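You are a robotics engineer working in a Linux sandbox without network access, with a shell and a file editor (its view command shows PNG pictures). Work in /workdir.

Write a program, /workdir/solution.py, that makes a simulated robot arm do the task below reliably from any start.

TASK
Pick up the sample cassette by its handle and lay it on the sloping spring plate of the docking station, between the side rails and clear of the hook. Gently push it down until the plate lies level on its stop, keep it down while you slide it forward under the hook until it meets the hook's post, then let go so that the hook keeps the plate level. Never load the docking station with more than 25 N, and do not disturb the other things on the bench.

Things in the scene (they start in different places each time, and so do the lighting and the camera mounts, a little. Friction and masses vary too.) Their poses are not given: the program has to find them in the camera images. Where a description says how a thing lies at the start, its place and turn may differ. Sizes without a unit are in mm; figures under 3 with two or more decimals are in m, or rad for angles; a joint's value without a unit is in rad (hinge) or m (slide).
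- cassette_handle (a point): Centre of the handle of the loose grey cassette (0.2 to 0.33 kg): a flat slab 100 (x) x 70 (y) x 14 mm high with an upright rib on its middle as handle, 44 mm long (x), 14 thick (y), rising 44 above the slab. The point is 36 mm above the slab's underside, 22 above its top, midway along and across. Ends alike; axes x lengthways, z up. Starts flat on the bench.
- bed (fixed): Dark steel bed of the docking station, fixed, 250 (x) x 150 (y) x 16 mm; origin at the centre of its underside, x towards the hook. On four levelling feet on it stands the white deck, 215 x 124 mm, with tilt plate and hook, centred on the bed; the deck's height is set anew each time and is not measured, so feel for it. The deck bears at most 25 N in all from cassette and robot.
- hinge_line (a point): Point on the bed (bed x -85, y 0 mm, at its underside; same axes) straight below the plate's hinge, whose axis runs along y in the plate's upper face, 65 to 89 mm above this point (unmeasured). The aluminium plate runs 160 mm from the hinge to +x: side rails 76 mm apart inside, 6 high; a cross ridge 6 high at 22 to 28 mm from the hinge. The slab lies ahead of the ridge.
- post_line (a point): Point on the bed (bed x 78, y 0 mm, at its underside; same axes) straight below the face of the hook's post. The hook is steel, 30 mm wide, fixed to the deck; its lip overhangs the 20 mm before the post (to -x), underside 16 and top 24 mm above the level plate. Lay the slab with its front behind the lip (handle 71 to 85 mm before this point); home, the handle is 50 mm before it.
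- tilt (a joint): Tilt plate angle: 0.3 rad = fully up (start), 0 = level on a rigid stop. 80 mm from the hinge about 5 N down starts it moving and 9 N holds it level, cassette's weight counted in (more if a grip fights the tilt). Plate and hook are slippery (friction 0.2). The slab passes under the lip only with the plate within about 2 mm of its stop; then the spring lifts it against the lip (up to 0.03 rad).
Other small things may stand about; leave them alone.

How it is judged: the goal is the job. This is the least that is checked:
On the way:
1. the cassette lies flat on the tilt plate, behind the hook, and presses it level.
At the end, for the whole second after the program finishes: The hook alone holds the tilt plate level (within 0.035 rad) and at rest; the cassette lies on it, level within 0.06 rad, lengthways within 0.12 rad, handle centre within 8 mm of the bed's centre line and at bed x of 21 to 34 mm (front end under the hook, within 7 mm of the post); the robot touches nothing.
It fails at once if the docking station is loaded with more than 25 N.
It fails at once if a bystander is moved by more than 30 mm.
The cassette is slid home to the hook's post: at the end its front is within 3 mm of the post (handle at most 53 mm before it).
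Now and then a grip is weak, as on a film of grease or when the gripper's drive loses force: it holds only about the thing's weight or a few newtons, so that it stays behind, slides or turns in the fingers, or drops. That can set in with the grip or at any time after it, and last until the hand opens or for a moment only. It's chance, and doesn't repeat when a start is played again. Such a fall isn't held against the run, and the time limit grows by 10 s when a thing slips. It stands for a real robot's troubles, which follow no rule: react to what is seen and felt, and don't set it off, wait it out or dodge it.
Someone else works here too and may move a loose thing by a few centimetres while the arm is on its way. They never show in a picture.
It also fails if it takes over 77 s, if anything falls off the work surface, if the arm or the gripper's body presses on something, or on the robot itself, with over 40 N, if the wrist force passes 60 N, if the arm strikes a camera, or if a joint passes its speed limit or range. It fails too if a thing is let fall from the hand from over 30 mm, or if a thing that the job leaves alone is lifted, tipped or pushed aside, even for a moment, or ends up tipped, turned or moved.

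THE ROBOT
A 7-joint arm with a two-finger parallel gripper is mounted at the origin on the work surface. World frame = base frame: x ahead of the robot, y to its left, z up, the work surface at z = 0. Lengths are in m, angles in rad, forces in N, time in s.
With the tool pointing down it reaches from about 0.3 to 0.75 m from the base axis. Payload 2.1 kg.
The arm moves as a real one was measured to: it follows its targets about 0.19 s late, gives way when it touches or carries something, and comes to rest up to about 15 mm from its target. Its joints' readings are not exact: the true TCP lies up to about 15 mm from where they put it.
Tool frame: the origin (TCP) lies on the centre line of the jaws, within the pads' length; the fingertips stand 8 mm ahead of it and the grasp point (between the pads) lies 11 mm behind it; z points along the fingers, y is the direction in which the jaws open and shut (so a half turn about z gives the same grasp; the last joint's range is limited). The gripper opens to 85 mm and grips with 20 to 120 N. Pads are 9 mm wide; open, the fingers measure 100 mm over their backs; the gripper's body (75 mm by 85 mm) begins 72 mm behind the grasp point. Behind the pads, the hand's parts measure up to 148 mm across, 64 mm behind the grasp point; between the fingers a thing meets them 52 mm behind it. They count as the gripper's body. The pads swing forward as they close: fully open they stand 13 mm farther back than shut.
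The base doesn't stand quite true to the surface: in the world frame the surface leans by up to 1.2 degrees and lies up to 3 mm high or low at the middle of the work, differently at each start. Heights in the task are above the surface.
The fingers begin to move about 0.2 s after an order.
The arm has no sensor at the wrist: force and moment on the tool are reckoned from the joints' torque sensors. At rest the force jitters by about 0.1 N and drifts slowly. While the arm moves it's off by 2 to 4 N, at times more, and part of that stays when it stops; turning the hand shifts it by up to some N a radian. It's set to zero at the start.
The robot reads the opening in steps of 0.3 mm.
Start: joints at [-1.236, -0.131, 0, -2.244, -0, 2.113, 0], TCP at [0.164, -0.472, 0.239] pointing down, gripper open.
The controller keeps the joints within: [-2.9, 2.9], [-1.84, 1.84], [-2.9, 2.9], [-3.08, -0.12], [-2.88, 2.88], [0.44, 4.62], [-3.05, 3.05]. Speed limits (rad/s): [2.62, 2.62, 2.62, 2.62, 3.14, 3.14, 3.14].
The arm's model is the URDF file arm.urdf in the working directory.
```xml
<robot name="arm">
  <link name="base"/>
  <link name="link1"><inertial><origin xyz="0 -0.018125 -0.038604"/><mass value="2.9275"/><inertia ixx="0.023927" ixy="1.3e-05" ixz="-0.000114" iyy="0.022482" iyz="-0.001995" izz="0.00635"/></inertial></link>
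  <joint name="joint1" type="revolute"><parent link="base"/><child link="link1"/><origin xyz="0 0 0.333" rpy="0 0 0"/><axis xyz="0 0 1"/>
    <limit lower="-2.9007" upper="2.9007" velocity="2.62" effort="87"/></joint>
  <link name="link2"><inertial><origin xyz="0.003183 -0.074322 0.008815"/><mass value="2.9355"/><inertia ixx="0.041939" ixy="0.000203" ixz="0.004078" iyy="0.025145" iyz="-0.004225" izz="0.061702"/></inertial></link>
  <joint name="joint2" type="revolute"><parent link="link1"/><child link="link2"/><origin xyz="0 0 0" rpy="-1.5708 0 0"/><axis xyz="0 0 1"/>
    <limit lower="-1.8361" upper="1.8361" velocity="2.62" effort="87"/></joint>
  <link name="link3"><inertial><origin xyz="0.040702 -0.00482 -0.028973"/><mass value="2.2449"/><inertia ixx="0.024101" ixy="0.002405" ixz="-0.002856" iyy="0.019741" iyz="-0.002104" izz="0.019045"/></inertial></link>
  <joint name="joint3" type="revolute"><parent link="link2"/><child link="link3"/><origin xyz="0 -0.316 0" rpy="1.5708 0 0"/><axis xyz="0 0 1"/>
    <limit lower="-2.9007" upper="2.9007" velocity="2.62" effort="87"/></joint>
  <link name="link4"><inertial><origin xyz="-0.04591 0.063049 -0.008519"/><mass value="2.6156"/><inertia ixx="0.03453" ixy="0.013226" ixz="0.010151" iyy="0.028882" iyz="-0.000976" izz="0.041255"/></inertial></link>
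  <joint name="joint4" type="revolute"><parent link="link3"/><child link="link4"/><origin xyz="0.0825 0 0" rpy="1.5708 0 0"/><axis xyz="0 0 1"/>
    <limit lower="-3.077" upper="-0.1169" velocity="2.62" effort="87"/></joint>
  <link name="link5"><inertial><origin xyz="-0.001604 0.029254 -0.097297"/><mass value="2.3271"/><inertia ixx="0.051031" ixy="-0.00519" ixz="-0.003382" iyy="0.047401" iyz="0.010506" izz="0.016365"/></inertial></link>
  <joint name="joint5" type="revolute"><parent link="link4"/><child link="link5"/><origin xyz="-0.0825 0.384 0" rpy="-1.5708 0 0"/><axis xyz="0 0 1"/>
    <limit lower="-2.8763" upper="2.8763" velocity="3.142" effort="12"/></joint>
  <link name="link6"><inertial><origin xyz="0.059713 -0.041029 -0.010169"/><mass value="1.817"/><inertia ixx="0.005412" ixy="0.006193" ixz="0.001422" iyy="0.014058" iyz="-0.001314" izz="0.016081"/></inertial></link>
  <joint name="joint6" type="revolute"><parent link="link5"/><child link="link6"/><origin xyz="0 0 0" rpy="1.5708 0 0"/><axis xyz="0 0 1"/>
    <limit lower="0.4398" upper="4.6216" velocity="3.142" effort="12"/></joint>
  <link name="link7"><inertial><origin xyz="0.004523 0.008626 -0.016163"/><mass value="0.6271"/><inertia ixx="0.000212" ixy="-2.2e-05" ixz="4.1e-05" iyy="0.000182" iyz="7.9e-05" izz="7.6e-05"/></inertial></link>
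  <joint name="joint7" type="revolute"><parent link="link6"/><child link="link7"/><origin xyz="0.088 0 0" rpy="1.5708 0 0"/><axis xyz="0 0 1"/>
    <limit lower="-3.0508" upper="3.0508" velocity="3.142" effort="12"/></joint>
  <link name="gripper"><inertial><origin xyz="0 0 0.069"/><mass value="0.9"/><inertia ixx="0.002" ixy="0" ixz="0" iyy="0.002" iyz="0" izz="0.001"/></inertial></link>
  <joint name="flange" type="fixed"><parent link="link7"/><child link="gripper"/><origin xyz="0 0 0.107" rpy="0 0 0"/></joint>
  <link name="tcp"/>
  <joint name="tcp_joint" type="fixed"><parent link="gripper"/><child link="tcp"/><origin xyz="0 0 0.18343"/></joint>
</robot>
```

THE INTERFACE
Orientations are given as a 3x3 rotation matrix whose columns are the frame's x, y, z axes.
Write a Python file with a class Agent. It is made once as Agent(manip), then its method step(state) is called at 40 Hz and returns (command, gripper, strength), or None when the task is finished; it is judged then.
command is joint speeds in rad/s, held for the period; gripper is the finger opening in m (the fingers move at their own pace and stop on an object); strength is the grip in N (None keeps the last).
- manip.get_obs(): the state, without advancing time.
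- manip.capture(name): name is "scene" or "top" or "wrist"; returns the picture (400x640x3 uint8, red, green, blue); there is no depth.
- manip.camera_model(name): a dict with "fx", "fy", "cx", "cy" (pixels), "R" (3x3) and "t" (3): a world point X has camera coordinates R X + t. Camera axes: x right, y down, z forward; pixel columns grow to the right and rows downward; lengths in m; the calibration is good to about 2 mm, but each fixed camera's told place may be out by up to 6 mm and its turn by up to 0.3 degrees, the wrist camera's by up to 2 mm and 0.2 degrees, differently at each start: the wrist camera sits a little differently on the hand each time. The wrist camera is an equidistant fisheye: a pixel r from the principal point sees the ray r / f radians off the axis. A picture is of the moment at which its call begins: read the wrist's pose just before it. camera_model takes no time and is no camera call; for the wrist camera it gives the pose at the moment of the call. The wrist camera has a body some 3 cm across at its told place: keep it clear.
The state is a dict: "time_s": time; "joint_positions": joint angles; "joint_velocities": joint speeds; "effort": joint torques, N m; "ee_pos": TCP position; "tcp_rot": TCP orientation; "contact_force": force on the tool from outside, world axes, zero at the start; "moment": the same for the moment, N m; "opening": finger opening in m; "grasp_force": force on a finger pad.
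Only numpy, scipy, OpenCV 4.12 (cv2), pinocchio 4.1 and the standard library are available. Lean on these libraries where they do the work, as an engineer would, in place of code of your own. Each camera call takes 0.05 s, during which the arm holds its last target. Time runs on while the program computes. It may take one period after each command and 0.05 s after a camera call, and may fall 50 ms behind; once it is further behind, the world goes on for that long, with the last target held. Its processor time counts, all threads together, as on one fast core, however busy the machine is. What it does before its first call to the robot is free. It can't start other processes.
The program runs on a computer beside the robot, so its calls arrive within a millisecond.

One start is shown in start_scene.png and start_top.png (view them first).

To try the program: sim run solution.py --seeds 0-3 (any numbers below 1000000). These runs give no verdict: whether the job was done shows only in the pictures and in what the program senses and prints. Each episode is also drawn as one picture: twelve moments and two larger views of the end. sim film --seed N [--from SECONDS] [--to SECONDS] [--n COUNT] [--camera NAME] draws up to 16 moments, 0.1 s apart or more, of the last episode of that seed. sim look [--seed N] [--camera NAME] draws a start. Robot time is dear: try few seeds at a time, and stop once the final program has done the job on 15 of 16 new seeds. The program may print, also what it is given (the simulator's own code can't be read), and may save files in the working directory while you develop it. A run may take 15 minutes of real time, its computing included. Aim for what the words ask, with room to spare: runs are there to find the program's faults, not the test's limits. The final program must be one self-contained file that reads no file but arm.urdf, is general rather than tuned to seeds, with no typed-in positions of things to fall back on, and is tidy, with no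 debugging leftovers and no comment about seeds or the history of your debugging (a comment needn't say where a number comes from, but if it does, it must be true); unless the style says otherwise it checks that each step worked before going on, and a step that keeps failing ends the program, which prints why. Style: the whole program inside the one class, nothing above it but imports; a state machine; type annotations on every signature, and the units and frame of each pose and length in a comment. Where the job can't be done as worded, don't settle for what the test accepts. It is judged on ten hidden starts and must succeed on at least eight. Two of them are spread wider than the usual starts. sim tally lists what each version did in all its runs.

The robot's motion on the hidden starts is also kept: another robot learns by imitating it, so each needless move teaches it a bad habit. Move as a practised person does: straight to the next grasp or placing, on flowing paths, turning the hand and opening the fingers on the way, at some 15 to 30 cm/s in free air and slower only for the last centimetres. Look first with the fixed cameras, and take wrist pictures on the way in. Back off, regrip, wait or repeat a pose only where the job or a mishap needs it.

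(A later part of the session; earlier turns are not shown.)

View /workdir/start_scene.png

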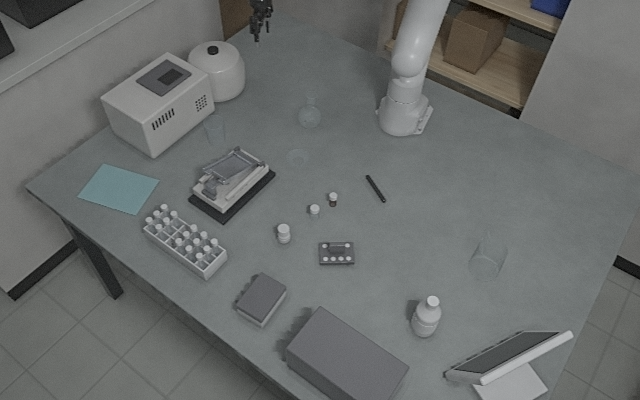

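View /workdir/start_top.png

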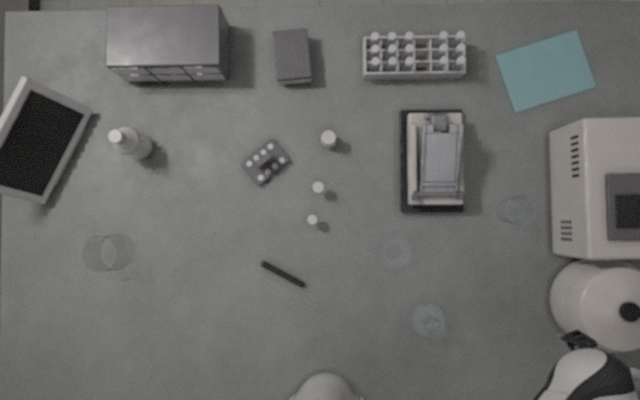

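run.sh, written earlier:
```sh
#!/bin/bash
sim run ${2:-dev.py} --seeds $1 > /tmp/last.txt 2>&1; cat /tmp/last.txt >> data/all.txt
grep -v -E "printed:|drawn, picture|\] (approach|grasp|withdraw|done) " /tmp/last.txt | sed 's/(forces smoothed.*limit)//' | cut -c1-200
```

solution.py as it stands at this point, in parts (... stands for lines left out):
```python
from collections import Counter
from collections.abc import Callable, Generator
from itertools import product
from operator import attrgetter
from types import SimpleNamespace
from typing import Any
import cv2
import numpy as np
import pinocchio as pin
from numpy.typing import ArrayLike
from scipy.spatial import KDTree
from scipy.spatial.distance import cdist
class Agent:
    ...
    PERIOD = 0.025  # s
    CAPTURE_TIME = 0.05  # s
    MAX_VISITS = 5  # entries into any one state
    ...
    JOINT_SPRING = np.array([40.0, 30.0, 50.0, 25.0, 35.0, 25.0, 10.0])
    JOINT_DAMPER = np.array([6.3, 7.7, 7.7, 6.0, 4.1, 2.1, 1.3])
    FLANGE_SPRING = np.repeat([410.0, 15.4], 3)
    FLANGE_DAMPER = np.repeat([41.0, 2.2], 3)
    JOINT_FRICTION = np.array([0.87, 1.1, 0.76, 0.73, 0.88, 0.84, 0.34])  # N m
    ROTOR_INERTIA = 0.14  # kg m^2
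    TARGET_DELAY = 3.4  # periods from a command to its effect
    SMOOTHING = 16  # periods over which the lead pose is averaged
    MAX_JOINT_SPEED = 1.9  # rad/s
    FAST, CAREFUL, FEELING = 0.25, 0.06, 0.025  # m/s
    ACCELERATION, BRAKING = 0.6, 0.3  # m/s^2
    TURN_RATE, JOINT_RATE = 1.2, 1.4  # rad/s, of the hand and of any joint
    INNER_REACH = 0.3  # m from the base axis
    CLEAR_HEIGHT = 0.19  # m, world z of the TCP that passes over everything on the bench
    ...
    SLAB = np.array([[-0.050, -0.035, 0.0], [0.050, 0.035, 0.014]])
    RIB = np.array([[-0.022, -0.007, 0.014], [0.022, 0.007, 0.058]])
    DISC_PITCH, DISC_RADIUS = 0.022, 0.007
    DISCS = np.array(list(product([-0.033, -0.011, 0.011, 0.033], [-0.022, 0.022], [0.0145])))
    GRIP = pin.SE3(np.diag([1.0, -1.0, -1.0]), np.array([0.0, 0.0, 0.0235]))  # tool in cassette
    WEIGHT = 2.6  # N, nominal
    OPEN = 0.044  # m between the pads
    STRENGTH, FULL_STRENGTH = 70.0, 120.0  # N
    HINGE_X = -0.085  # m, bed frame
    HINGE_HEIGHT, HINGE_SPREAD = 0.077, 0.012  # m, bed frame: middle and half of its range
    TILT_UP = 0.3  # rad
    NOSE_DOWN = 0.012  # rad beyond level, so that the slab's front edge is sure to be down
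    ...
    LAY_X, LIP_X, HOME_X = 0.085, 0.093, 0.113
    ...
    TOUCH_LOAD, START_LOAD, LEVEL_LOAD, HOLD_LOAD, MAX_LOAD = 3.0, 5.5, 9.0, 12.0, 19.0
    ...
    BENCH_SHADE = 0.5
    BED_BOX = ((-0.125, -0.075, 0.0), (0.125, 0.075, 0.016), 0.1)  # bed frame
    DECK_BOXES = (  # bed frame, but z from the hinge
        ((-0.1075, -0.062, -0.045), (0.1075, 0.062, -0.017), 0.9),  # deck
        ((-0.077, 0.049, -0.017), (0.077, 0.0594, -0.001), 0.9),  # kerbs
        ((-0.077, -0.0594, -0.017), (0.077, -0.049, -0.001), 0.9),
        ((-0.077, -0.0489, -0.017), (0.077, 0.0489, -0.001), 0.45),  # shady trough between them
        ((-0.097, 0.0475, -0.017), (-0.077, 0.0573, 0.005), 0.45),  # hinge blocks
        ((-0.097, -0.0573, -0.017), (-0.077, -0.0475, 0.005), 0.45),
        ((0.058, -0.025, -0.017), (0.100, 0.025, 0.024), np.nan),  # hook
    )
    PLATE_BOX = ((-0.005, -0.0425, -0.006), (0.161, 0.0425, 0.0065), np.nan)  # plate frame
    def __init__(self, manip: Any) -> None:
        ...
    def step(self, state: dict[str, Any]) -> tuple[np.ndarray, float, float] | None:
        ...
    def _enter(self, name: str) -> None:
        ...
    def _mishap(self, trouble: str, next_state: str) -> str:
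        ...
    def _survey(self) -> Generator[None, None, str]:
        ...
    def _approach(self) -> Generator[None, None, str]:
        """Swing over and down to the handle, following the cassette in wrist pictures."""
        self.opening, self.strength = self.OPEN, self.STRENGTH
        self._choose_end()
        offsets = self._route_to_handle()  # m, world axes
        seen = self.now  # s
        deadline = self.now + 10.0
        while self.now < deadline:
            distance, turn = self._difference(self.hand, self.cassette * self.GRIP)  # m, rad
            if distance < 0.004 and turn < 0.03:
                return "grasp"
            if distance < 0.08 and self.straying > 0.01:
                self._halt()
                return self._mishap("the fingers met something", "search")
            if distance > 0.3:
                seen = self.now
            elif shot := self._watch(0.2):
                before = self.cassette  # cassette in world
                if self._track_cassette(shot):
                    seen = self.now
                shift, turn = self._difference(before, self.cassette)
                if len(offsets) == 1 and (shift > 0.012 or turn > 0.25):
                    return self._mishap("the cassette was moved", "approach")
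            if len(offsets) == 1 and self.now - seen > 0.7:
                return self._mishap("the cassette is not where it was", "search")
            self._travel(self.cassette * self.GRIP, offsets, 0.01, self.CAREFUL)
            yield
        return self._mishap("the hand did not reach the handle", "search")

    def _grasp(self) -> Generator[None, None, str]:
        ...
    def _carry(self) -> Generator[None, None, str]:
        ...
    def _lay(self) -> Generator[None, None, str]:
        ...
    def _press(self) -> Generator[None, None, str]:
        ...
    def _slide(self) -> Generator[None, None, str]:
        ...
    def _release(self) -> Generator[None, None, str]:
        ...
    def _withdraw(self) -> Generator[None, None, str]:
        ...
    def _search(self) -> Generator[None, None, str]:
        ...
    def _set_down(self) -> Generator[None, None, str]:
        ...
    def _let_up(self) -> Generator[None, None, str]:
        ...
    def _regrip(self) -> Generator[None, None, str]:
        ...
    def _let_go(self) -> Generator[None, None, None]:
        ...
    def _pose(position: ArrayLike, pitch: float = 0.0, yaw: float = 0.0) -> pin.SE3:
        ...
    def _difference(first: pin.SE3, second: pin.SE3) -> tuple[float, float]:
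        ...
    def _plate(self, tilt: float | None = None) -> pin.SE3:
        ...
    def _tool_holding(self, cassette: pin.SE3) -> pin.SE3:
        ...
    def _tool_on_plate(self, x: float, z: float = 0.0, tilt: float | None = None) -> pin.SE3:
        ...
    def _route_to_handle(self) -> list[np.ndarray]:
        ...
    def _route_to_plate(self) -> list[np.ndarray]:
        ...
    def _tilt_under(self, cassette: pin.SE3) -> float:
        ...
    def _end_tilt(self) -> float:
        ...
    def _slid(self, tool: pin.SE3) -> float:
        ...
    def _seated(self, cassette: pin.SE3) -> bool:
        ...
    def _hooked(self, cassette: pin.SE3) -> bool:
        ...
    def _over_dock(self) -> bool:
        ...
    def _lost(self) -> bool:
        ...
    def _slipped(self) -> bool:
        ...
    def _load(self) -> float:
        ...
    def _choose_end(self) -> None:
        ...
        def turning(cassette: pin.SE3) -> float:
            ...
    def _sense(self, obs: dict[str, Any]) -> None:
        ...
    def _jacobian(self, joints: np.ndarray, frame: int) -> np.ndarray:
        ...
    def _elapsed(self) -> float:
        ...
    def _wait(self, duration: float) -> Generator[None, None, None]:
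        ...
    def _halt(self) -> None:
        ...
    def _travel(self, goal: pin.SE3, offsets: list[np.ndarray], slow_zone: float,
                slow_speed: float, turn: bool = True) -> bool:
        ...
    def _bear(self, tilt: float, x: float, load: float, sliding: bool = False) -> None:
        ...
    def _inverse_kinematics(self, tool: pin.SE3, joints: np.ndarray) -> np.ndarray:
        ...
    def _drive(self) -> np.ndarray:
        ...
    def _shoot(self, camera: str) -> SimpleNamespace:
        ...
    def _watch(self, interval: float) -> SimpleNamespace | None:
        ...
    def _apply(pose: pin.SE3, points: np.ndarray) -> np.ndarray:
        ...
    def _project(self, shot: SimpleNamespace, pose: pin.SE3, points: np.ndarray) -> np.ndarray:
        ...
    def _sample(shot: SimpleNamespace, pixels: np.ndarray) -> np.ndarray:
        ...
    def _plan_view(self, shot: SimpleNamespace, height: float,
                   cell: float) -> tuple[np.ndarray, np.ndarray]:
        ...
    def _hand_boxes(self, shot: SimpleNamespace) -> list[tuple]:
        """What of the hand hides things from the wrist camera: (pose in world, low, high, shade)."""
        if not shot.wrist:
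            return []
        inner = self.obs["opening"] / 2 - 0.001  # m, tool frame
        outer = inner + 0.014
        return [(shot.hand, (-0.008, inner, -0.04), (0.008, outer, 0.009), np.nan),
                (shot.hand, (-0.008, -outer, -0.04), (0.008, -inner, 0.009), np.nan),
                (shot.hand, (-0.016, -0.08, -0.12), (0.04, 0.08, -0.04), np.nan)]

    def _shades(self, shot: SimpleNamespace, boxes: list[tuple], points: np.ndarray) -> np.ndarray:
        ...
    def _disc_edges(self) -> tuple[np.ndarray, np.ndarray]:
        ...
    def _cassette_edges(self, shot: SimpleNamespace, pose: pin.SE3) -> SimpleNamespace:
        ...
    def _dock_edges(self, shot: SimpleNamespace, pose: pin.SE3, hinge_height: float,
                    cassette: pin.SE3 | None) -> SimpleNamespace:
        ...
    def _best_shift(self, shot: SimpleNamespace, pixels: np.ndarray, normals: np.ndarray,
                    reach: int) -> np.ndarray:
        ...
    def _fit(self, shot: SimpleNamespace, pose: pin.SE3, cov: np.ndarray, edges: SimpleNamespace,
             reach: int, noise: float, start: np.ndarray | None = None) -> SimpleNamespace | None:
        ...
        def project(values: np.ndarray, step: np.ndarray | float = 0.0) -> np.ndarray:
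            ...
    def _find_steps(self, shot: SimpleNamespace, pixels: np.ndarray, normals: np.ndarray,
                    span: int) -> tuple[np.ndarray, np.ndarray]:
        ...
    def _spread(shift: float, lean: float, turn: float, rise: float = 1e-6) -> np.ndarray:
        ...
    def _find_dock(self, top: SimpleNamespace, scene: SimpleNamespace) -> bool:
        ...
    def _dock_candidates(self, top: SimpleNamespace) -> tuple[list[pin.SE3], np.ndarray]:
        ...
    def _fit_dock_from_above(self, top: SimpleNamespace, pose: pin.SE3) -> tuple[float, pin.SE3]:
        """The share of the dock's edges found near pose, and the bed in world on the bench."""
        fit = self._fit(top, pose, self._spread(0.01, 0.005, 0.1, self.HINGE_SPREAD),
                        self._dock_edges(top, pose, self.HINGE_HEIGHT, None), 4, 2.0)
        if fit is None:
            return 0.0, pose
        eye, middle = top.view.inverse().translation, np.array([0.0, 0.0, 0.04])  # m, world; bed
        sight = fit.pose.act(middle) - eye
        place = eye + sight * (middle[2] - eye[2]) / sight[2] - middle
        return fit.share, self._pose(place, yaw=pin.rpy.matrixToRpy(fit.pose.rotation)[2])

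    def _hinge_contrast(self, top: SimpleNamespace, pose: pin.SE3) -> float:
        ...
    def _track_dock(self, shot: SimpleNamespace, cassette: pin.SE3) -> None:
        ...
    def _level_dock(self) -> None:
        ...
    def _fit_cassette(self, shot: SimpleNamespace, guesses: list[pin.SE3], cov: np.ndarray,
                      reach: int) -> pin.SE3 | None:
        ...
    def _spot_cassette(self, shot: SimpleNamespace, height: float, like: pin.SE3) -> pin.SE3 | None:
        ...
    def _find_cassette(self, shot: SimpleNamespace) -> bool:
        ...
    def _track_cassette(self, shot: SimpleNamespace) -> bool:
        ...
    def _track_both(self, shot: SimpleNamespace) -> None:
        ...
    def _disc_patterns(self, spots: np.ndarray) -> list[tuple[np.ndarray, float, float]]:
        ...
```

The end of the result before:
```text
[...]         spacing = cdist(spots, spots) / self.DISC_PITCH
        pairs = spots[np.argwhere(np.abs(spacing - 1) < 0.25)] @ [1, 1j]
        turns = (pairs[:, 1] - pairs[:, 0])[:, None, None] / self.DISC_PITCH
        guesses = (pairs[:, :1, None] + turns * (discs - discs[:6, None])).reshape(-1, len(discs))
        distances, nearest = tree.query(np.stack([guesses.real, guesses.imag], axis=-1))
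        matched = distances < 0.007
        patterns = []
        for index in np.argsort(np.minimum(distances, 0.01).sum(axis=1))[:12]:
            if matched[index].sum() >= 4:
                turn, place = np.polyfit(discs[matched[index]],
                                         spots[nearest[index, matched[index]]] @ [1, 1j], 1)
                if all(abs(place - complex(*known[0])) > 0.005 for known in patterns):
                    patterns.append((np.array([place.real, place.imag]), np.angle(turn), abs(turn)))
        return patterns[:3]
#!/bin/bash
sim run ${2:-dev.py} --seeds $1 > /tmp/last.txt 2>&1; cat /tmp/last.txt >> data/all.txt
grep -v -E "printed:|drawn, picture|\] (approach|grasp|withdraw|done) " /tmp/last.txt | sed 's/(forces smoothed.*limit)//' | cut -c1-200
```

```bash
cd /workdir && python3 - <<'E'
s=open('solution.py').read()
s=s.replace('''"""What of the hand hides things from the wrist camera: (pose in world, low, high, shade)."""''','''"""The hand's parts that hide things from the camera: (pose in world, low, high, shade)."""''')
s=s.replace('''        eye, middle = top.view.inverse().translation, np.array([0.0, 0.0, 0.04])  # m, world; bed
''','''        eye = top.view.inverse().translation  # m, world
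        middle = np.array([0.0, 0.0, 0.04])  # m, bed frame
''')
open('solution.py','w').write(s)
E
sed -n 778,856p solution.py; awk 'length>100{print FILENAME": "FNR}' solution.py; python3 -m pyflakes solution.py 2>&1 | head
```

```text
            entry = np.minimum(near, far).max(axis=0)
            hit = (entry < np.maximum(near, far).min(axis=0)) & (entry < nearest) & (entry > 0)
            nearest[hit], shades[hit] = entry[hit], shade
        return shades

    def _disc_edges(self) -> tuple[np.ndarray, np.ndarray]:
        """Points (m, cassette frame) around the white discs, and their tangents."""
        angles = np.linspace(0, 2 * np.pi, 16, endpoint=False)
        radial = np.c_[np.cos(angles), np.sin(angles), np.zeros_like(angles)]
        points = (self.DISCS[:, None] + self.DISC_RADIUS * radial).reshape(-1, 3)
        return points, np.tile(np.cross([0, 0, 1], radial), (len(self.DISCS), 1))

    def _cassette_edges(self, shot: SimpleNamespace, pose: pin.SE3) -> SimpleNamespace:
        """The discs' rims that show with the cassette at pose (in world)."""
        points, tangents = self.disc_edges
        boxes = [(pose, *self.SLAB, 0.3), (pose, *self.RIB, np.nan), *self._hand_boxes(shot)]
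        inward = np.cross([0, 0, 1], tangents)
        probes = points + np.array([-0.0015, 0.0015])[:, None, None] * inward
        shows = np.all(self._shades(shot, boxes, self._apply(pose, probes)) == 0.3, axis=0)
        return SimpleNamespace(points=points[shows], tangents=tangents[shows],
                               brighter=inward[shows], rises=np.zeros((shows.sum(), 3)))

    def _dock_edges(self, shot: SimpleNamespace, pose: pin.SE3, hinge_height: float,
                    cassette: pin.SE3 | None) -> SimpleNamespace:
        """The dock's outlines that show between a light and a dark shade, in the bed frame."""
        rise = np.array([0.0, 0.0, hinge_height])
        parts = [self.BED_BOX] + [(rise + a, rise + b, shade) for a, b, shade in self.DECK_BOXES]
        points, tangents, rises = [], [], []
        for index, (low, high, shade) in enumerate(parts):
            for axis, side, level in product((0, 1), (low, high), (low, high)):
                if np.isfinite(shade):
                    spacing = min(0.007, (high[axis] - low[axis]) / 4)
                    stops = np.arange(low[axis] + 0.7 * spacing, high[axis] - 0.6 * spacing, spacing)
                    line = np.tile([side[0], side[1], level[2]], (len(stops), 1))
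                    line[:, axis] = stops
                    points.append(line)
                    tangents.append(np.tile(np.eye(3)[axis], (len(stops), 1)))
                    rises.append(np.tile([0.0, 0.0, index > 0], (len(stops), 1)))
        points, tangents, rises = map(np.concatenate, (points, tangents, rises))

        plate = pose * self._pose([self.HINGE_X, 0.0, hinge_height], self.tilt)
        boxes = [(pose, *part) for part in parts] + [(plate, *self.PLATE_BOX)]
        boxes += self._hand_boxes(shot)
        if cassette is not None:
            boxes += [(cassette, *(self.SLAB + [[-0.002], [0.002]]), np.nan)]
        rays = points - pose.actInv(shot.view.inverse().translation)
        across = np.cross(rays, tangents)
        across /= np.linalg.norm(across, axis=1, keepdims=True)
        pixel = np.linalg.norm(rays, axis=1, keepdims=True) / shot.focal[0]  # m
        probes = points + np.array([-2.0, -0.02, 0.02, 2.0])[:, None, None] * pixel * across
        far_left, left, right, far_right = self._shades(shot, boxes, self._apply(pose, probes))
        shows = (np.abs(right - left) > 0.3) & (left == far_left) & (right == far_right)
        brighter = across * np.sign(right - left)[:, None]
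        return SimpleNamespace(points=points[shows], tangents=tangents[shows],
                               brighter=brighter[shows], rises=rises[shows])

    def _best_shift(self, shot: SimpleNamespace, pixels: np.ndarray, normals: np.ndarray,
                    reach: int) -> np.ndarray:
        """The shift (pixels) within reach that lays most edges on steps in brightness."""
        shifts = np.array(list(product(range(-reach, reach + 1, 2), repeat=2)), np.float32)
        stride = 1 + len(pixels) // 150
        light, dark = (self._sample(shot, shifts[:, None] + (pixels + side * normals)[::stride])
                       for side in (2.0, -2.0))
        return shifts[np.clip((light - dark) / (light + dark + 20), 0, 0.2).sum(axis=1).argmax()]

    def _fit(self, shot: SimpleNamespace, pose: pin.SE3, cov: np.ndarray, edges: SimpleNamespace,
             reach: int, noise: float, start: np.ndarray | None = None) -> SimpleNamespace | None:
        """Fit edges to a picture, near pose (in world), searching reach pixels around.

        The unknowns are a twist in the thing's own frame and a rise (m) of its raised parts.
        Their prior has mean zero and covariance cov; an edge point is good to noise pixels.
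        The result has the fitted pose (in world) and the share of edge points that agree.
        """
        unknowns = np.zeros(7) if start is None else start

        def project(values: np.ndarray, step: np.ndarray | float = 0.0) -> np.ndarray:
            points = edges.points + values[6] * edges.rises + 1e-4 * step
            return self._project(shot, pose * pin.exp6(values[:6]), points)

solution.py: 810
```

```bash
cd /workdir && python3 - <<'E'
s=open('solution.py').read()
s=s.replace('''                    spacing = min(0.007, (high[axis] - low[axis]) / 4)
                    stops = np.arange(low[axis] + 0.7 * spacing, high[axis] - 0.6 * spacing, spacing)
''','''                    gap = min(0.007, (high[axis] - low[axis]) / 4)  # m between points
                    stops = np.arange(low[axis] + 0.7 * gap, high[axis] - 0.6 * gap, gap)
''')
open('solution.py','w').write(s)
import ast
t=ast.parse(s)
names={n.id for n in ast.walk(t) if isinstance(n,ast.Name)}
for n in t.body:
    if isinstance(n,(ast.Import,ast.ImportFrom)):
        for a in n.names:
            nm=(a.asname or a.name).split('.')[0]
            if nm not in names: print('unused',nm)
attrs=[n.attr for n in ast.walk(t) if isinstance(n,ast.Attribute)]
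c=t.body[-1]
for n in c.body:
    if isinstance(n,ast.FunctionDef) and n.name not in attrs: print('unused fn',n.name)
    if isinstance(n,ast.Assign):
        for x in ast.walk(n.targets[0]):
            if isinstance(x,ast.Name) and x.id not in attrs: print('unused const',x.id)
for n in ast.walk(t):
    if isinstance(n,ast.FunctionDef):
        if n.returns is None or any(a.annotation is None and a.arg!='self' for a in n.args.args): print('unannotated',n.name)
E
awk 'length>100{print FILENAME": "FNR}' solution.py; ./run.sh 70; cat /tmp/last.txt | tail -20
```

```text
unused fn __init__
unused fn step
seed 70: ran (15.21 s, 0.13 s of it while the program computed)
  peaks : {'wrist_N': 11.73, 'joint_speed': 0.51}; upsets: ['cassette was moved 34 mm at 3.1 s']
    log 448_-235_22653
    [4.90] carry [301.9 367.7 -81.8] [    0.     0. -1372.] load 0.1 h 76.8 felt 0.0 held [-2.2  3.3 24.2] [-7.7  4.7 -5.8]
    [8.03] lay [70.4 -2.6 57.5] [   6.1 -300.6   -6.2] load -3.4 h 74.3 felt 0.0 held [-2.4  2.9 23.9] [-1.6 10.5 -5.2]
    [9.10] press [80.4  0.8 24.9] [  -0.6 -296.8    0.4] load 5.3 h 73.6 felt -0.3 held [-2.4  2.8 23.9] [ 0.5 12.9 -4.8]
    [10.90] slide [84.3  0.3  0.4] [-0.9  4.9  2.1] load 14.1 h 73.5 felt -0.3 held [-2.5  3.  24. ] [-4.7 14.1 -8.9]
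    [12.32] release [112.8  -0.3   0.6] [-0.3  6.5  1.3] load 13.7 h 73.6 felt -0.3 held [-2.1  3.  24.1] [-5.3  3.2 -8.3]
    13.8 s: done: the cassette lies 0.3 mm from the post and -0.6 mm off centre, the plate at 0.019 rad
    final [112.7  -0.6   2.1] [  1.4 -13.6   1.5]
1 run
seed 70: ran (15.21 s, 0.13 s of it while the program computed)
  peaks (forces smoothed over 0.04 s; joint_speed as a share of its limit): {'wrist_N': 11.73, 'joint_speed': 0.51}; upsets: ['cassette was moved 34 mm at 3.1 s']
  printed:
    [0.10] approach [ 448.1 -234.7    0. ] [606.9 177.6   0.1]
    log 448_-235_22653
    [4.42] grasp [304.  364.6 -67.3] [   28.9   -16.5 -1368.9] load -0.4 h 76.8 felt 0.0 held [-0.   0.  23.5] [0. 0. 0.]
    [4.90] carry [301.9 367.7 -81.8] [    0.     0. -1372.] load 0.1 h 76.8 felt 0.0 held [-2.2  3.3 24.2] [-7.7  4.7 -5.8]
    [8.03] lay [70.4 -2.6 57.5] [   6.1 -300.6   -6.2] load -3.4 h 74.3 felt 0.0 held [-2.4  2.9 23.9] [-1.6 10.5 -5.2]
    [9.10] press [80.4  0.8 24.9] [  -0.6 -296.8    0.4] load 5.3 h 73.6 felt -0.3 held [-2.4  2.8 23.9] [ 0.5 12.9 -4.8]
    [10.90] slide [84.3  0.3  0.4] [-0.9  4.9  2.1] load 14.1 h 73.5 felt -0.3 held [-2.5  3.  24. ] [-4.7 14.1 -8.9]
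    [12.32] release [112.8  -0.3   0.6] [-0.3  6.5  1.3] load 13.7 h 73.6 felt -0.3 held [-2.1  3.  24.1] [-5.3  3.2 -8.3]
    [12.82] withdraw [113.1  -0.6   1.6] [-1.4  5.3  1.2] load 3.5 h 73.6 felt -0.3 held [-2.1  3.  24.1] [-5.3  3.2 -8.3]
    [13.85] done [113.8   2.1  72.5] [-2.2  3.3  2. ] load 4.2 h 73.5 felt -0.3 held [-2.1  3.  24.1] [-5.3  3.2 -8.3]
    13.8 s: done: the cassette lies 0.3 mm from the post and -0.6 mm off centre, the plate at 0.019 rad
    final [112.7  -0.6   2.1] [  1.4 -13.6   1.5]
seed 70 drawn, picture: /workdir/pics/film_26_70.png
1 run
```

```bash
cd /workdir && md5sum solution.py && sim run solution.py --seeds 1000-1003 2>&1 | tee -a data/final.txt | sed 's/(forces smoothed.*limit)//'
```

```text
d01e95efc87870425d2e5fcecf2e726d  solution.py
seed 1000: ran (13.73 s, 0.08 s of it while the program computed)
  peaks : {'wrist_N': 14.07, 'joint_speed': 0.27}; upsets: ['cassette was moved 30 mm at 1.9 s']
  printed:
    12.4 s: done: the cassette lies -0.3 mm from the post and 0.1 mm off centre, the plate at 0.011 rad
seed 1001: ran (18.51 s, 0.08 s of it while the program computed)
  peaks : {'wrist_N': 12.3, 'joint_speed': 0.27}; upsets: ['cassette was moved 31 mm at 3.2 s']
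  printed:
    3.5 s: the cassette is not where it was -> search
    5.9 s: the cassette slides in the grip -> set_down
    17.2 s: done: the cassette lies 0.2 mm from the post and 0.2 mm off centre, the plate at 0.020 rad
seed 1002: ran (14.08 s, 0.08 s of it while the program computed)
  peaks : {'wrist_N': 14.46, 'joint_speed': 0.22}
  printed:
    12.8 s: done: the cassette lies -0.2 mm from the post and -0.5 mm off centre, the plate at 0.008 rad
seed 1003: ran (14.91 s, 0.08 s of it while the program computed)
  peaks : {'wrist_N': 11.74, 'joint_speed': 0.39}; upsets: ['cassette was moved 34 mm at 3.0 s']
  printed:
    13.6 s: done: the cassette lies 0.3 mm from the post and -0.0 mm off centre, the plate at 0.011 rad
seed 1000 drawn, picture: /workdir/pics/film_30_1000.png
seed 1001 drawn, picture: /workdir/pics/film_30_1001.png
seed 1002 drawn, picture: /workdir/pics/film_30_1002.png
seed 1003 drawn, picture: /workdir/pics/film_30_1003.png
4 run
```

View /workdir/pics/film_30_1001.png

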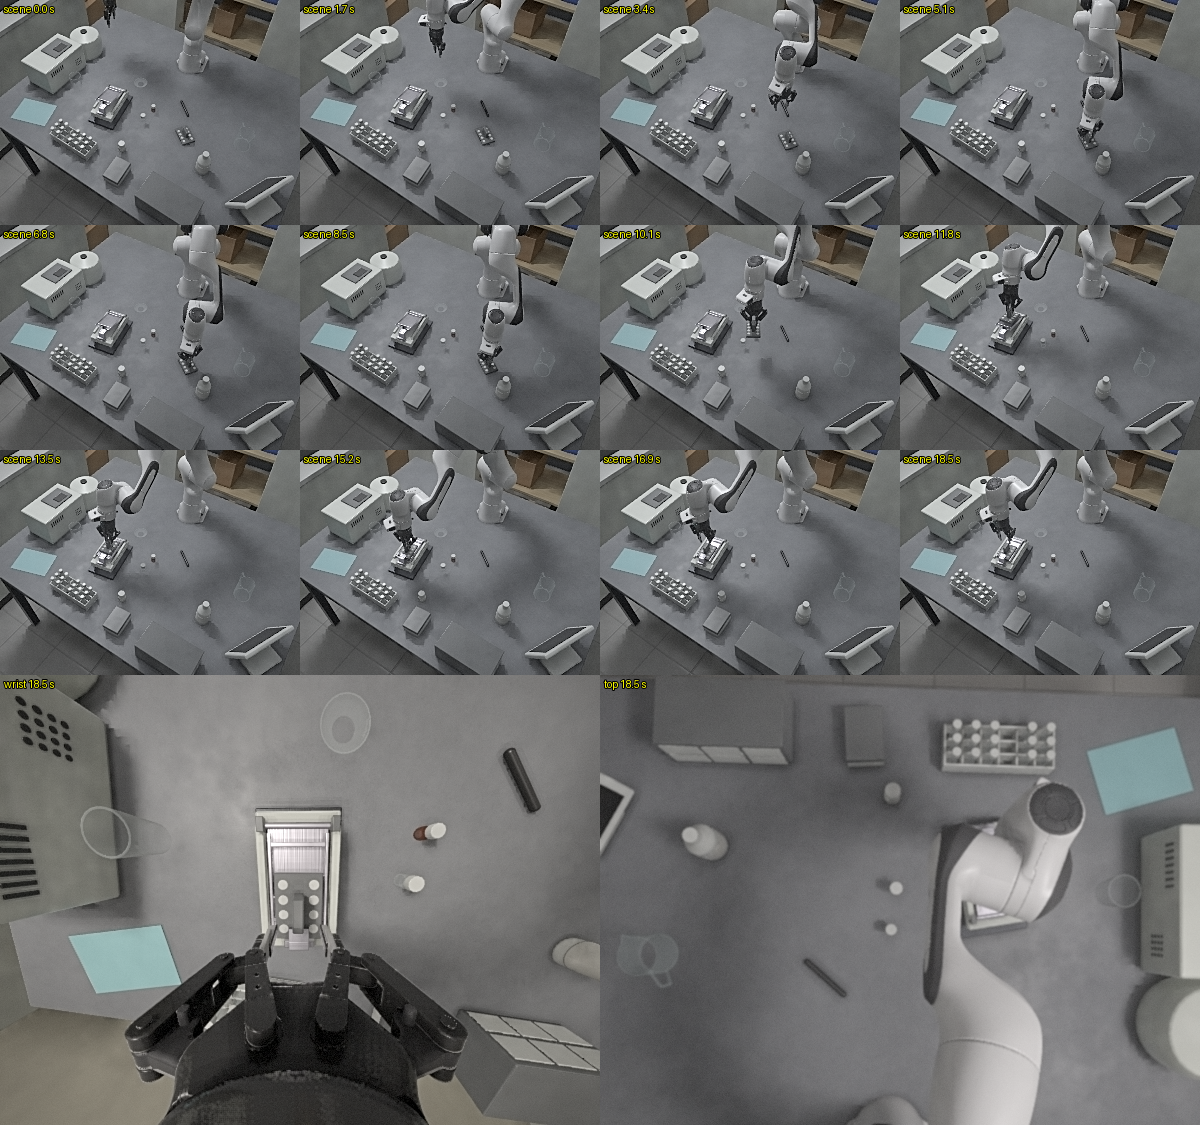

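```bash
cd /workdir && sim film --seed 1001 --from 2.2 --to 7.0 --n 16 --camera wrist; grep -h upsets data/all.txt | grep -v "moved [0-9]* mm at [0-9.]* s'\]$" | cut -c80-260 | head -20
```

```text
picture: /workdir/pics/part_1_1001.png
```

View /workdir/pics/part_1_1001.png

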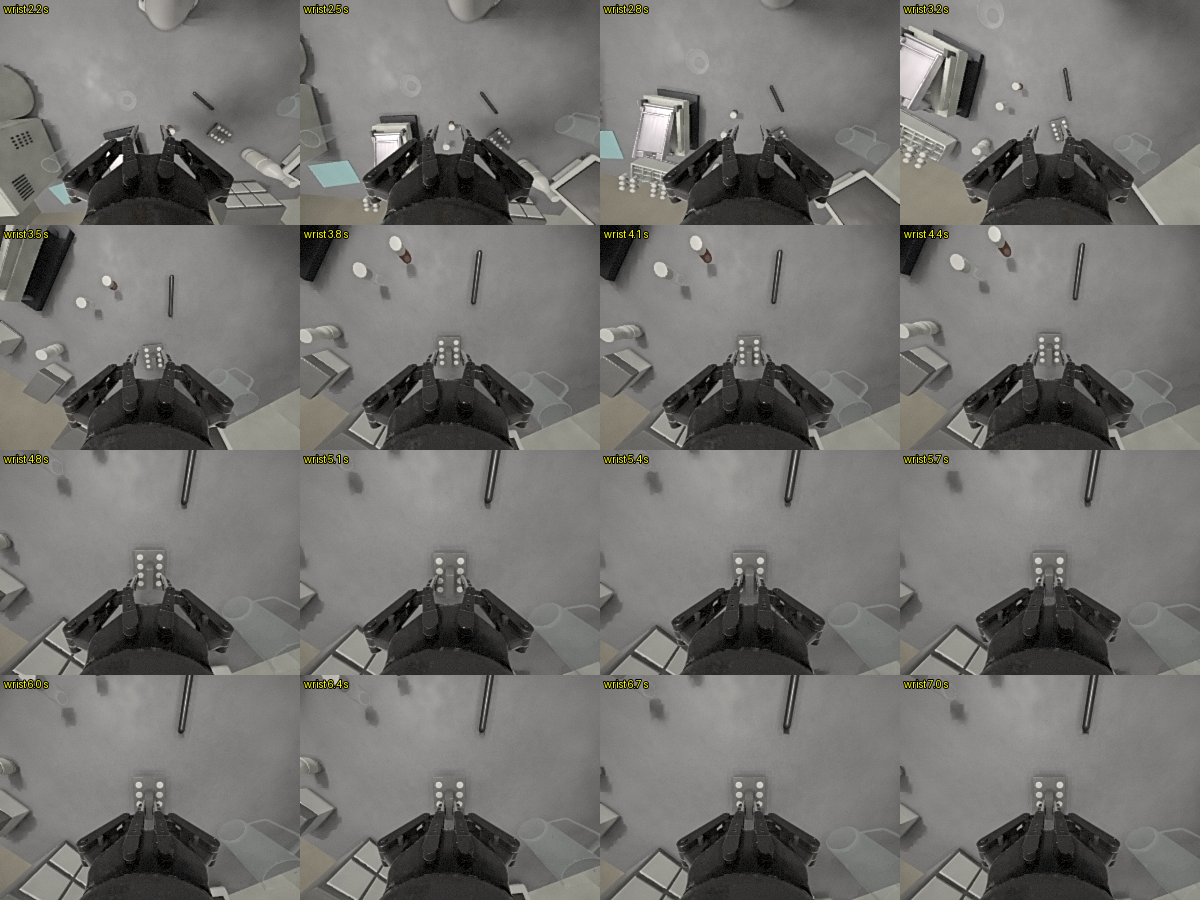

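```bash
cd /workdir && ./run.sh 1001 >/dev/null; cat /tmp/last.txt | cut -c1-200; cat dev.py
```

```text
seed 1001: ran (15.78 s, 0.13 s of it while the program computed)
  peaks (forces smoothed over 0.04 s; joint_speed as a share of its limit): {'wrist_N': 13.24, 'joint_speed': 0.27}; upsets: ['cassette was moved 31 mm at 3.2 s']
  printed:
    [0.10] approach [ 550.4 -203.3    0. ] [482.4 229.8   0. ]
    log 550_-203_22779
    3.5 s: the cassette is not where it was -> search
    [3.50] search [ 68.3 400.8  32.2] [  0.4   0.9 676. ] load 0.9 h 89.0 felt 0.0 held [-0.   0.  23.5] [0. 0. 0.]
    [4.05] approach [ 550.4 -203.3    0. ] [508.  260.8   7.1]
    [5.05] grasp [122.5 463.9 -79.5] [ -4.4  -7.9 780.6] load 0.4 h 89.0 felt 0.0 held [-0.   0.  23.5] [0. 0. 0.]
    [5.53] carry [122.6 465.7 -95.1] [  0.    0.  783.5] load 3.5 h 89.0 felt 0.0 held [-0.6 -0.1 25.5] [1.9 0.2 1.6]
    [8.60] lay [72.  -3.1 56. ] [   2.8 -292.1   -4.7] load -1.6 h 88.4 felt 0.0 held [ 0.1  0.1 25.1] [ 3.4 -0.6  2.1]
    [9.65] press [80.9  0.4 25. ] [  -0.6 -299.3    0.4] load 5.2 h 88.0 felt 0.1 held [ 0.1  0.1 25.1] [ 2.  -1.8  1.7]
    [11.45] slide [84.8  0.4  0.3] [4.9 5.9 2.5] load 11.5 h 88.2 felt 0.1 held [ 0.1 -0.1 25. ] [ 8.7 -5.5  1.5]
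    [12.90] release [112.9  -0.6   0.5] [5.5 7.5 1.6] load 14.1 h 88.5 felt 0.1 held [ 0.4 -0.1 24.9] [  9.  -14.9   4.5]
    [13.40] withdraw [113.1  -0.8   1.5] [5.  6.7 1.5] load 1.7 h 88.5 felt 0.1 held [ 0.4 -0.1 24.9] [  9.  -14.9   4.5]
    [14.43] done [112.8   1.2  72.8] [1.9 6.9 1.1] load 1.3 h 88.5 felt 0.1 held [ 0.4 -0.1 24.9] [  9.  -14.9   4.5]
    14.4 s: done: the cassette lies 0.3 mm from the post and -0.5 mm off centre, the plate at 0.021 rad
    final [112.7  -0.5   2.3] [ -2.4 -11.2  -4.1]
seed 1001 drawn, picture: /workdir/pics/film_31_1001.png
1 run
import cv2,pickle,time,os,importlib.util,numpy as np,pinocchio as pin
spec=importlib.util.spec_from_file_location('sol','/workdir/solution.py');sol=importlib.util.module_from_spec(spec);spec.loader.exec_module(sol)
class Rec:
    def __init__(s,m,a): s.m=m;s.a=a
    def get_obs(s): return s.m.get_obs()
    def camera_model(s,n): s.c=s.m.camera_model(n); return s.c
    def capture(s,n):
        a=s.a;im=s.m.capture(n);a.pics.append(dict(name=n,cam=s.c,img=cv2.cvtColor(im,cv2.COLOR_RGB2GRAY),obs=a.obs,state=a.state,i=len(a.log)));return im
class Agent(sol.Agent):
    def __init__(s,m):
        s.log=[];s.pics=[];super().__init__(Rec(m,s));s.tag=None
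    def _enter(s,n):
        c=s._plate(0.).actInv(s.hand*s.held);np.set_printoptions(precision=1,suppress=True)
        print(f'[{s.now:.2f}] {n}',*( (c.translation*1e3,pin.rpy.matrixToRpy(c.rotation)*1e3,f'load {s._load():.1f} h {s.hinge_height*1e3:.1f} felt {s.felt_height*1e3:.1f} held',s.held.translation*1e3,pin.log3(s.GRIP.rotation@s.held.rotation)*1e3) if n not in('approach','survey') else (s.dock.translation*1e3,s.cassette.translation*1e3)))
        super()._enter(n)
    def step(s,st):
        t=time.process_time();r=super().step(st)
        s.log.append(dict(obs=st,state=s.state,cmd=r,cpu=time.process_time()-t,dock=s.dock.homogeneous,h=s.hinge_height,felt=s.felt_height,held=s.held.homogeneous,cas=s.cassette.homogeneous,lead=s.lead.homogeneous,tare=s.tare.copy(),tilt=s.tilt,push=np.array(s.push),target=s.target.copy(),seen=s.dock_locked,stray=s.straying))
        if s.tag is None: s.tag=f"{s.dock.translation[0]*1e3:.0f}_{s.dock.translation[1]*1e3:.0f}_{int(time.time())%100000}";print('log',s.tag)
        if r is None:
            c=s._plate(0.).actInv(s.cassette);print('final',c.translation*1e3,pin.rpy.matrixToRpy(c.rotation)*1e3)
            pickle.dump((s.log,s.pics),open(f'/workdir/data/run_{s.tag}.pkl','wb'))
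        return r
```

```bash
cd /workdir && cat mont.py | head -30; python3 - <<'E'
import pickle,glob,numpy as np
log,pics=pickle.load(open(sorted(glob.glob('data/run_550_-203*'))[-1],'rb'))
np.set_printoptions(precision=3,suppress=True)
for p in pics:
    t=p['obs']['time_s']
    if 2<t<5.2:
        l=log[p['i']];print(f"{t:.2f}",p['state'],np.array(p['obs']['ee_pos']),'lead',l['lead'][:3,3],'cas',l['cas'][:3,3])
E
python3 mont.py 550_-203 2.6 4.1
```

```text
from tv import *
from pl import load
log,pics=load(sys.argv[1]);t0,t1=map(float,sys.argv[2:4]);a=Agent(Fake(d0['obs']));T=[]
P=[p for p in pics if p['name']=='wrist' and t0<=p['obs']['time_s']<=t1]
if len(P)>12:P=[P[i] for i in np.linspace(0,len(P)-1,12).round().astype(int)]
for p in P:
    l=log[min(p['i'],len(log)-1)];sh=shot(a,p['obs'],p['cam'],p['img']);a.tilt=l['tilt'];D=pin.SE3(l['dock'])
    C=sh.hand*pin.SE3(l['held']) if p['state'] in('carry','lay','press','slide','set_down') else pin.SE3(l['cas'])
    im=draw(a,sh,p['img'],[(D,a._dock_edges(sh,D,l['h'],C),(0,0,255)),(C,a._cassette_edges(sh,C),(0,200,0))],2)[:680,410:890].copy()
    cv2.putText(im,f"{p['obs']['time_s']:.2f} {p['state']}",(5,20),0,.6,(0,255,255));T.append(im)
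T+=[T[0]*0]*(-len(T)%4)
cv2.imwrite('/tmp/m.png',np.vstack([np.hstack(T[i:i+4]) for i in range(0,len(T),4)]))
2.67 approach [0.388 0.018 0.2  ] lead [0.42  0.092 0.194] cas [0.482 0.23  0.   ]
2.88 approach [0.409 0.064 0.197] lead [0.441 0.138 0.191] cas [0.482 0.23  0.   ]
3.10 approach [0.432 0.114 0.193] lead [0.459 0.178 0.159] cas [0.482 0.23  0.   ]
3.33 approach [0.454 0.161 0.178] lead [0.476 0.215 0.12 ] cas [0.482 0.23  0.   ]
4.00 search [0.484 0.229 0.104] lead [0.485 0.233 0.101] cas [0.508 0.261 0.007]
4.08 approach [0.484 0.229 0.105] lead [0.49  0.238 0.098] cas [0.508 0.261 0.007]
4.28 approach [0.484 0.23  0.104] lead [0.508 0.26  0.083] cas [0.508 0.261 0.007]
4.47 approach [0.495 0.243 0.095] lead [0.508 0.261 0.053] cas [0.508 0.261 0.007]
4.67 approach [0.509 0.262 0.072] lead [0.508 0.261 0.037] cas [0.508 0.261 0.006]
4.88 approach [0.508 0.26  0.043] lead [0.507 0.261 0.03 ] cas [0.507 0.262 0.006]
```

View /tmp/m.png

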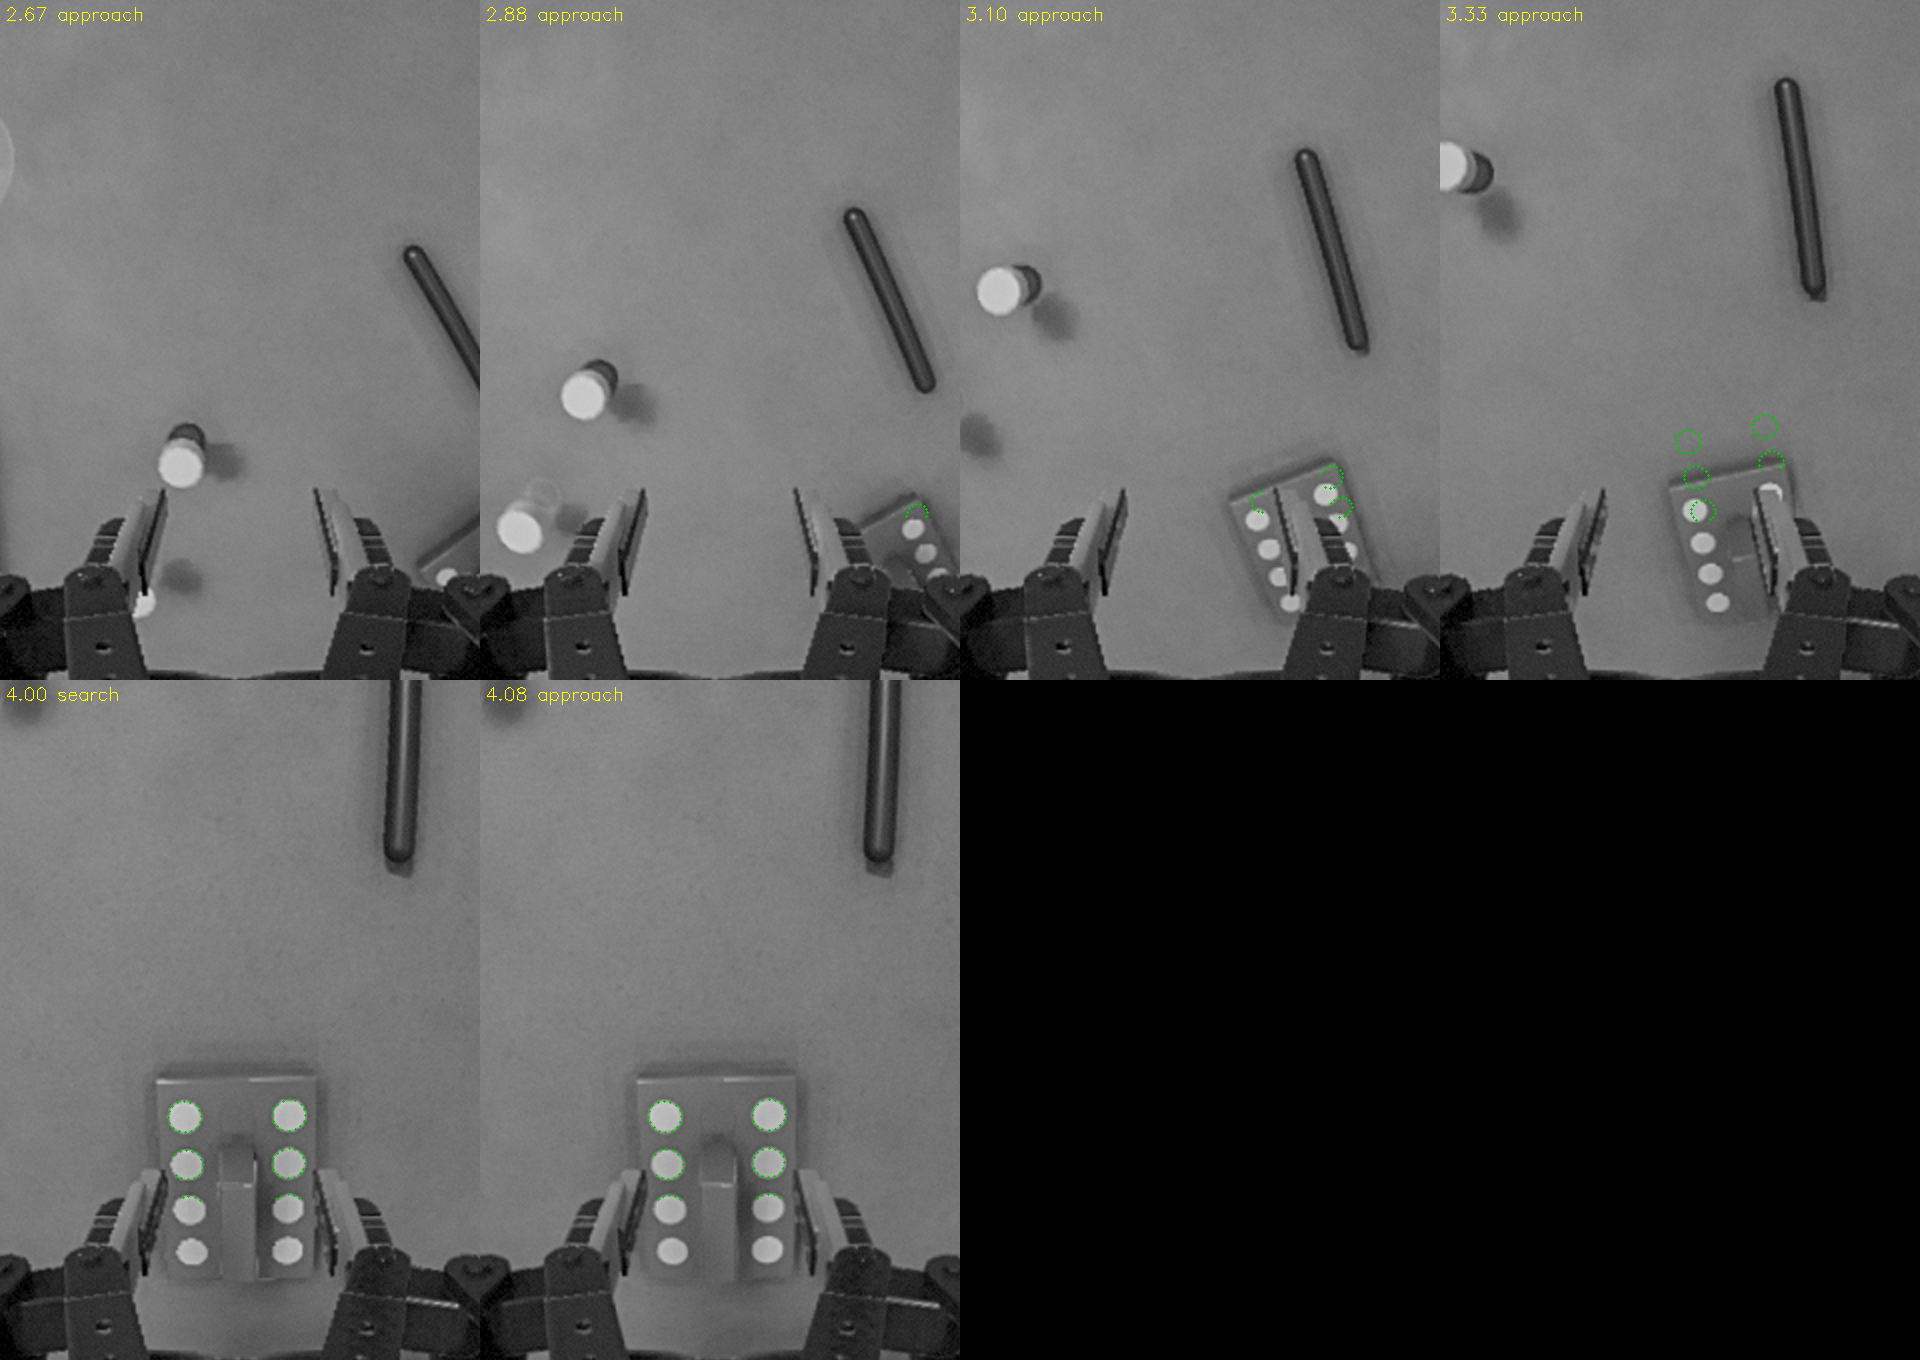

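```bash
cd /workdir && python3 - <<'E'
s=open('solution.py').read()
old='''            if len(offsets) == 1 and self.now - seen > 0.7:
                return self._mishap("the cassette is not where it was", "search")
            self._travel(self.cassette * self.GRIP, offsets, 0.01, self.CAREFUL)
'''
new='''            unseen = self.now - seen if len(offsets) == 1 else 0.0  # s, on the last leg
            if unseen > 1.5:
                return self._mishap("the cassette is not where it was", "search")
            if unseen < 0.7:  # else stay above it: a finger may hide it until the hand is there
                self._travel(self.cassette * self.GRIP, offsets, 0.01, self.CAREFUL)
'''
assert old in s
open('solution.py','w').write(s.replace(old,new))
E
./run.sh 1001; python3 - <<'E'
import pickle,glob,os,numpy as np
log,pics=pickle.load(open(max(glob.glob('data/run_550_-203*'),key=os.path.getmtime),'rb'))
np.set_printoptions(precision=3,suppress=True)
for a,b in zip(log[::4],log[4::4]):
    t=a['obs']['time_s']
    if 2.8<t<5.2: print(f"{t:.2f}",a['state'],np.array(a['obs']['ee_pos']),round(np.linalg.norm(np.subtract(b['obs']['ee_pos'],a['obs']['ee_pos']))/(b['obs']['time_s']-t),3))
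E
```

```text
seed 1001: ran (15.26 s, 0.13 s of it while the program computed)
  peaks : {'wrist_N': 11.59, 'joint_speed': 0.27}; upsets: ['cassette was moved 31 mm at 3.2 s']
    log 550_-203_22868
    3.6 s: the cassette was moved -> approach
    [5.03] carry [122.5 465.8 -95.9] [  0.   -0.  784.7] load 2.7 h 89.0 felt 0.0 held [-0.1 -0.1 24.2] [2.6 4.6 2.1]
    [8.10] lay [72.3 -4.4 56.5] [   7.8 -293.6   -7.8] load -1.7 h 88.7 felt 0.0 held [ 0.6 -0.1 23.8] [8.6 0.3 4.1]
    [9.15] press [80.6  0.5 24.9] [  -0.  -299.5    0.2] load 5.0 h 88.5 felt -0.2 held [ 0.6 -0.  23.8] [7.2 0.3 3.5]
    [10.95] slide [84.7  0.2  0.7] [3.4 5.8 1.2] load 12.9 h 88.4 felt -0.2 held [ 0.3 -0.1 23.5] [8.8 9.9 0.4]
    [12.38] release [112.9   0.3   1.3] [ 1.4 13.1 -1.1] load 13.5 h 88.4 felt -0.2 held [ 0.9 -0.2 23.7] [ 13.6 -10.4   5.9]
    13.9 s: done: the cassette lies 0.2 mm from the post and 0.4 mm off centre, the plate at 0.021 rad
    final [112.8   0.4   2.4] [-4.6 -7.9 -9. ]
1 run
2.83 approach [0.404 0.053 0.198] 0.248
2.98 approach [0.419 0.086 0.195] 0.246
3.08 approach [0.429 0.109 0.193] 0.249
3.23 approach [0.445 0.142 0.189] 0.237
3.33 approach [0.454 0.161 0.178] 0.255
3.48 approach [0.464 0.185 0.15 ] 0.249
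3.62 approach [0.474 0.208 0.122] 0.225
3.73 approach [0.481 0.224 0.107] 0.17
3.88 approach [0.493 0.242 0.095] 0.159
3.98 approach [0.503 0.253 0.089] 0.097
4.12 approach [0.51  0.261 0.079] 0.119
4.28 approach [0.509 0.26  0.061] 0.138
4.38 approach [0.508 0.259 0.048] 0.089
4.53 approach [0.507 0.259 0.034] 0.039
4.62 grasp [0.507 0.26  0.03 ] 0.014
4.72 grasp [0.506 0.261 0.03 ] 0.006
4.83 grasp [0.506 0.261 0.03 ] 0.0
4.92 grasp [0.506 0.261 0.03 ] 0.003
5.12 carry [0.507 0.262 0.031] 0.005
```

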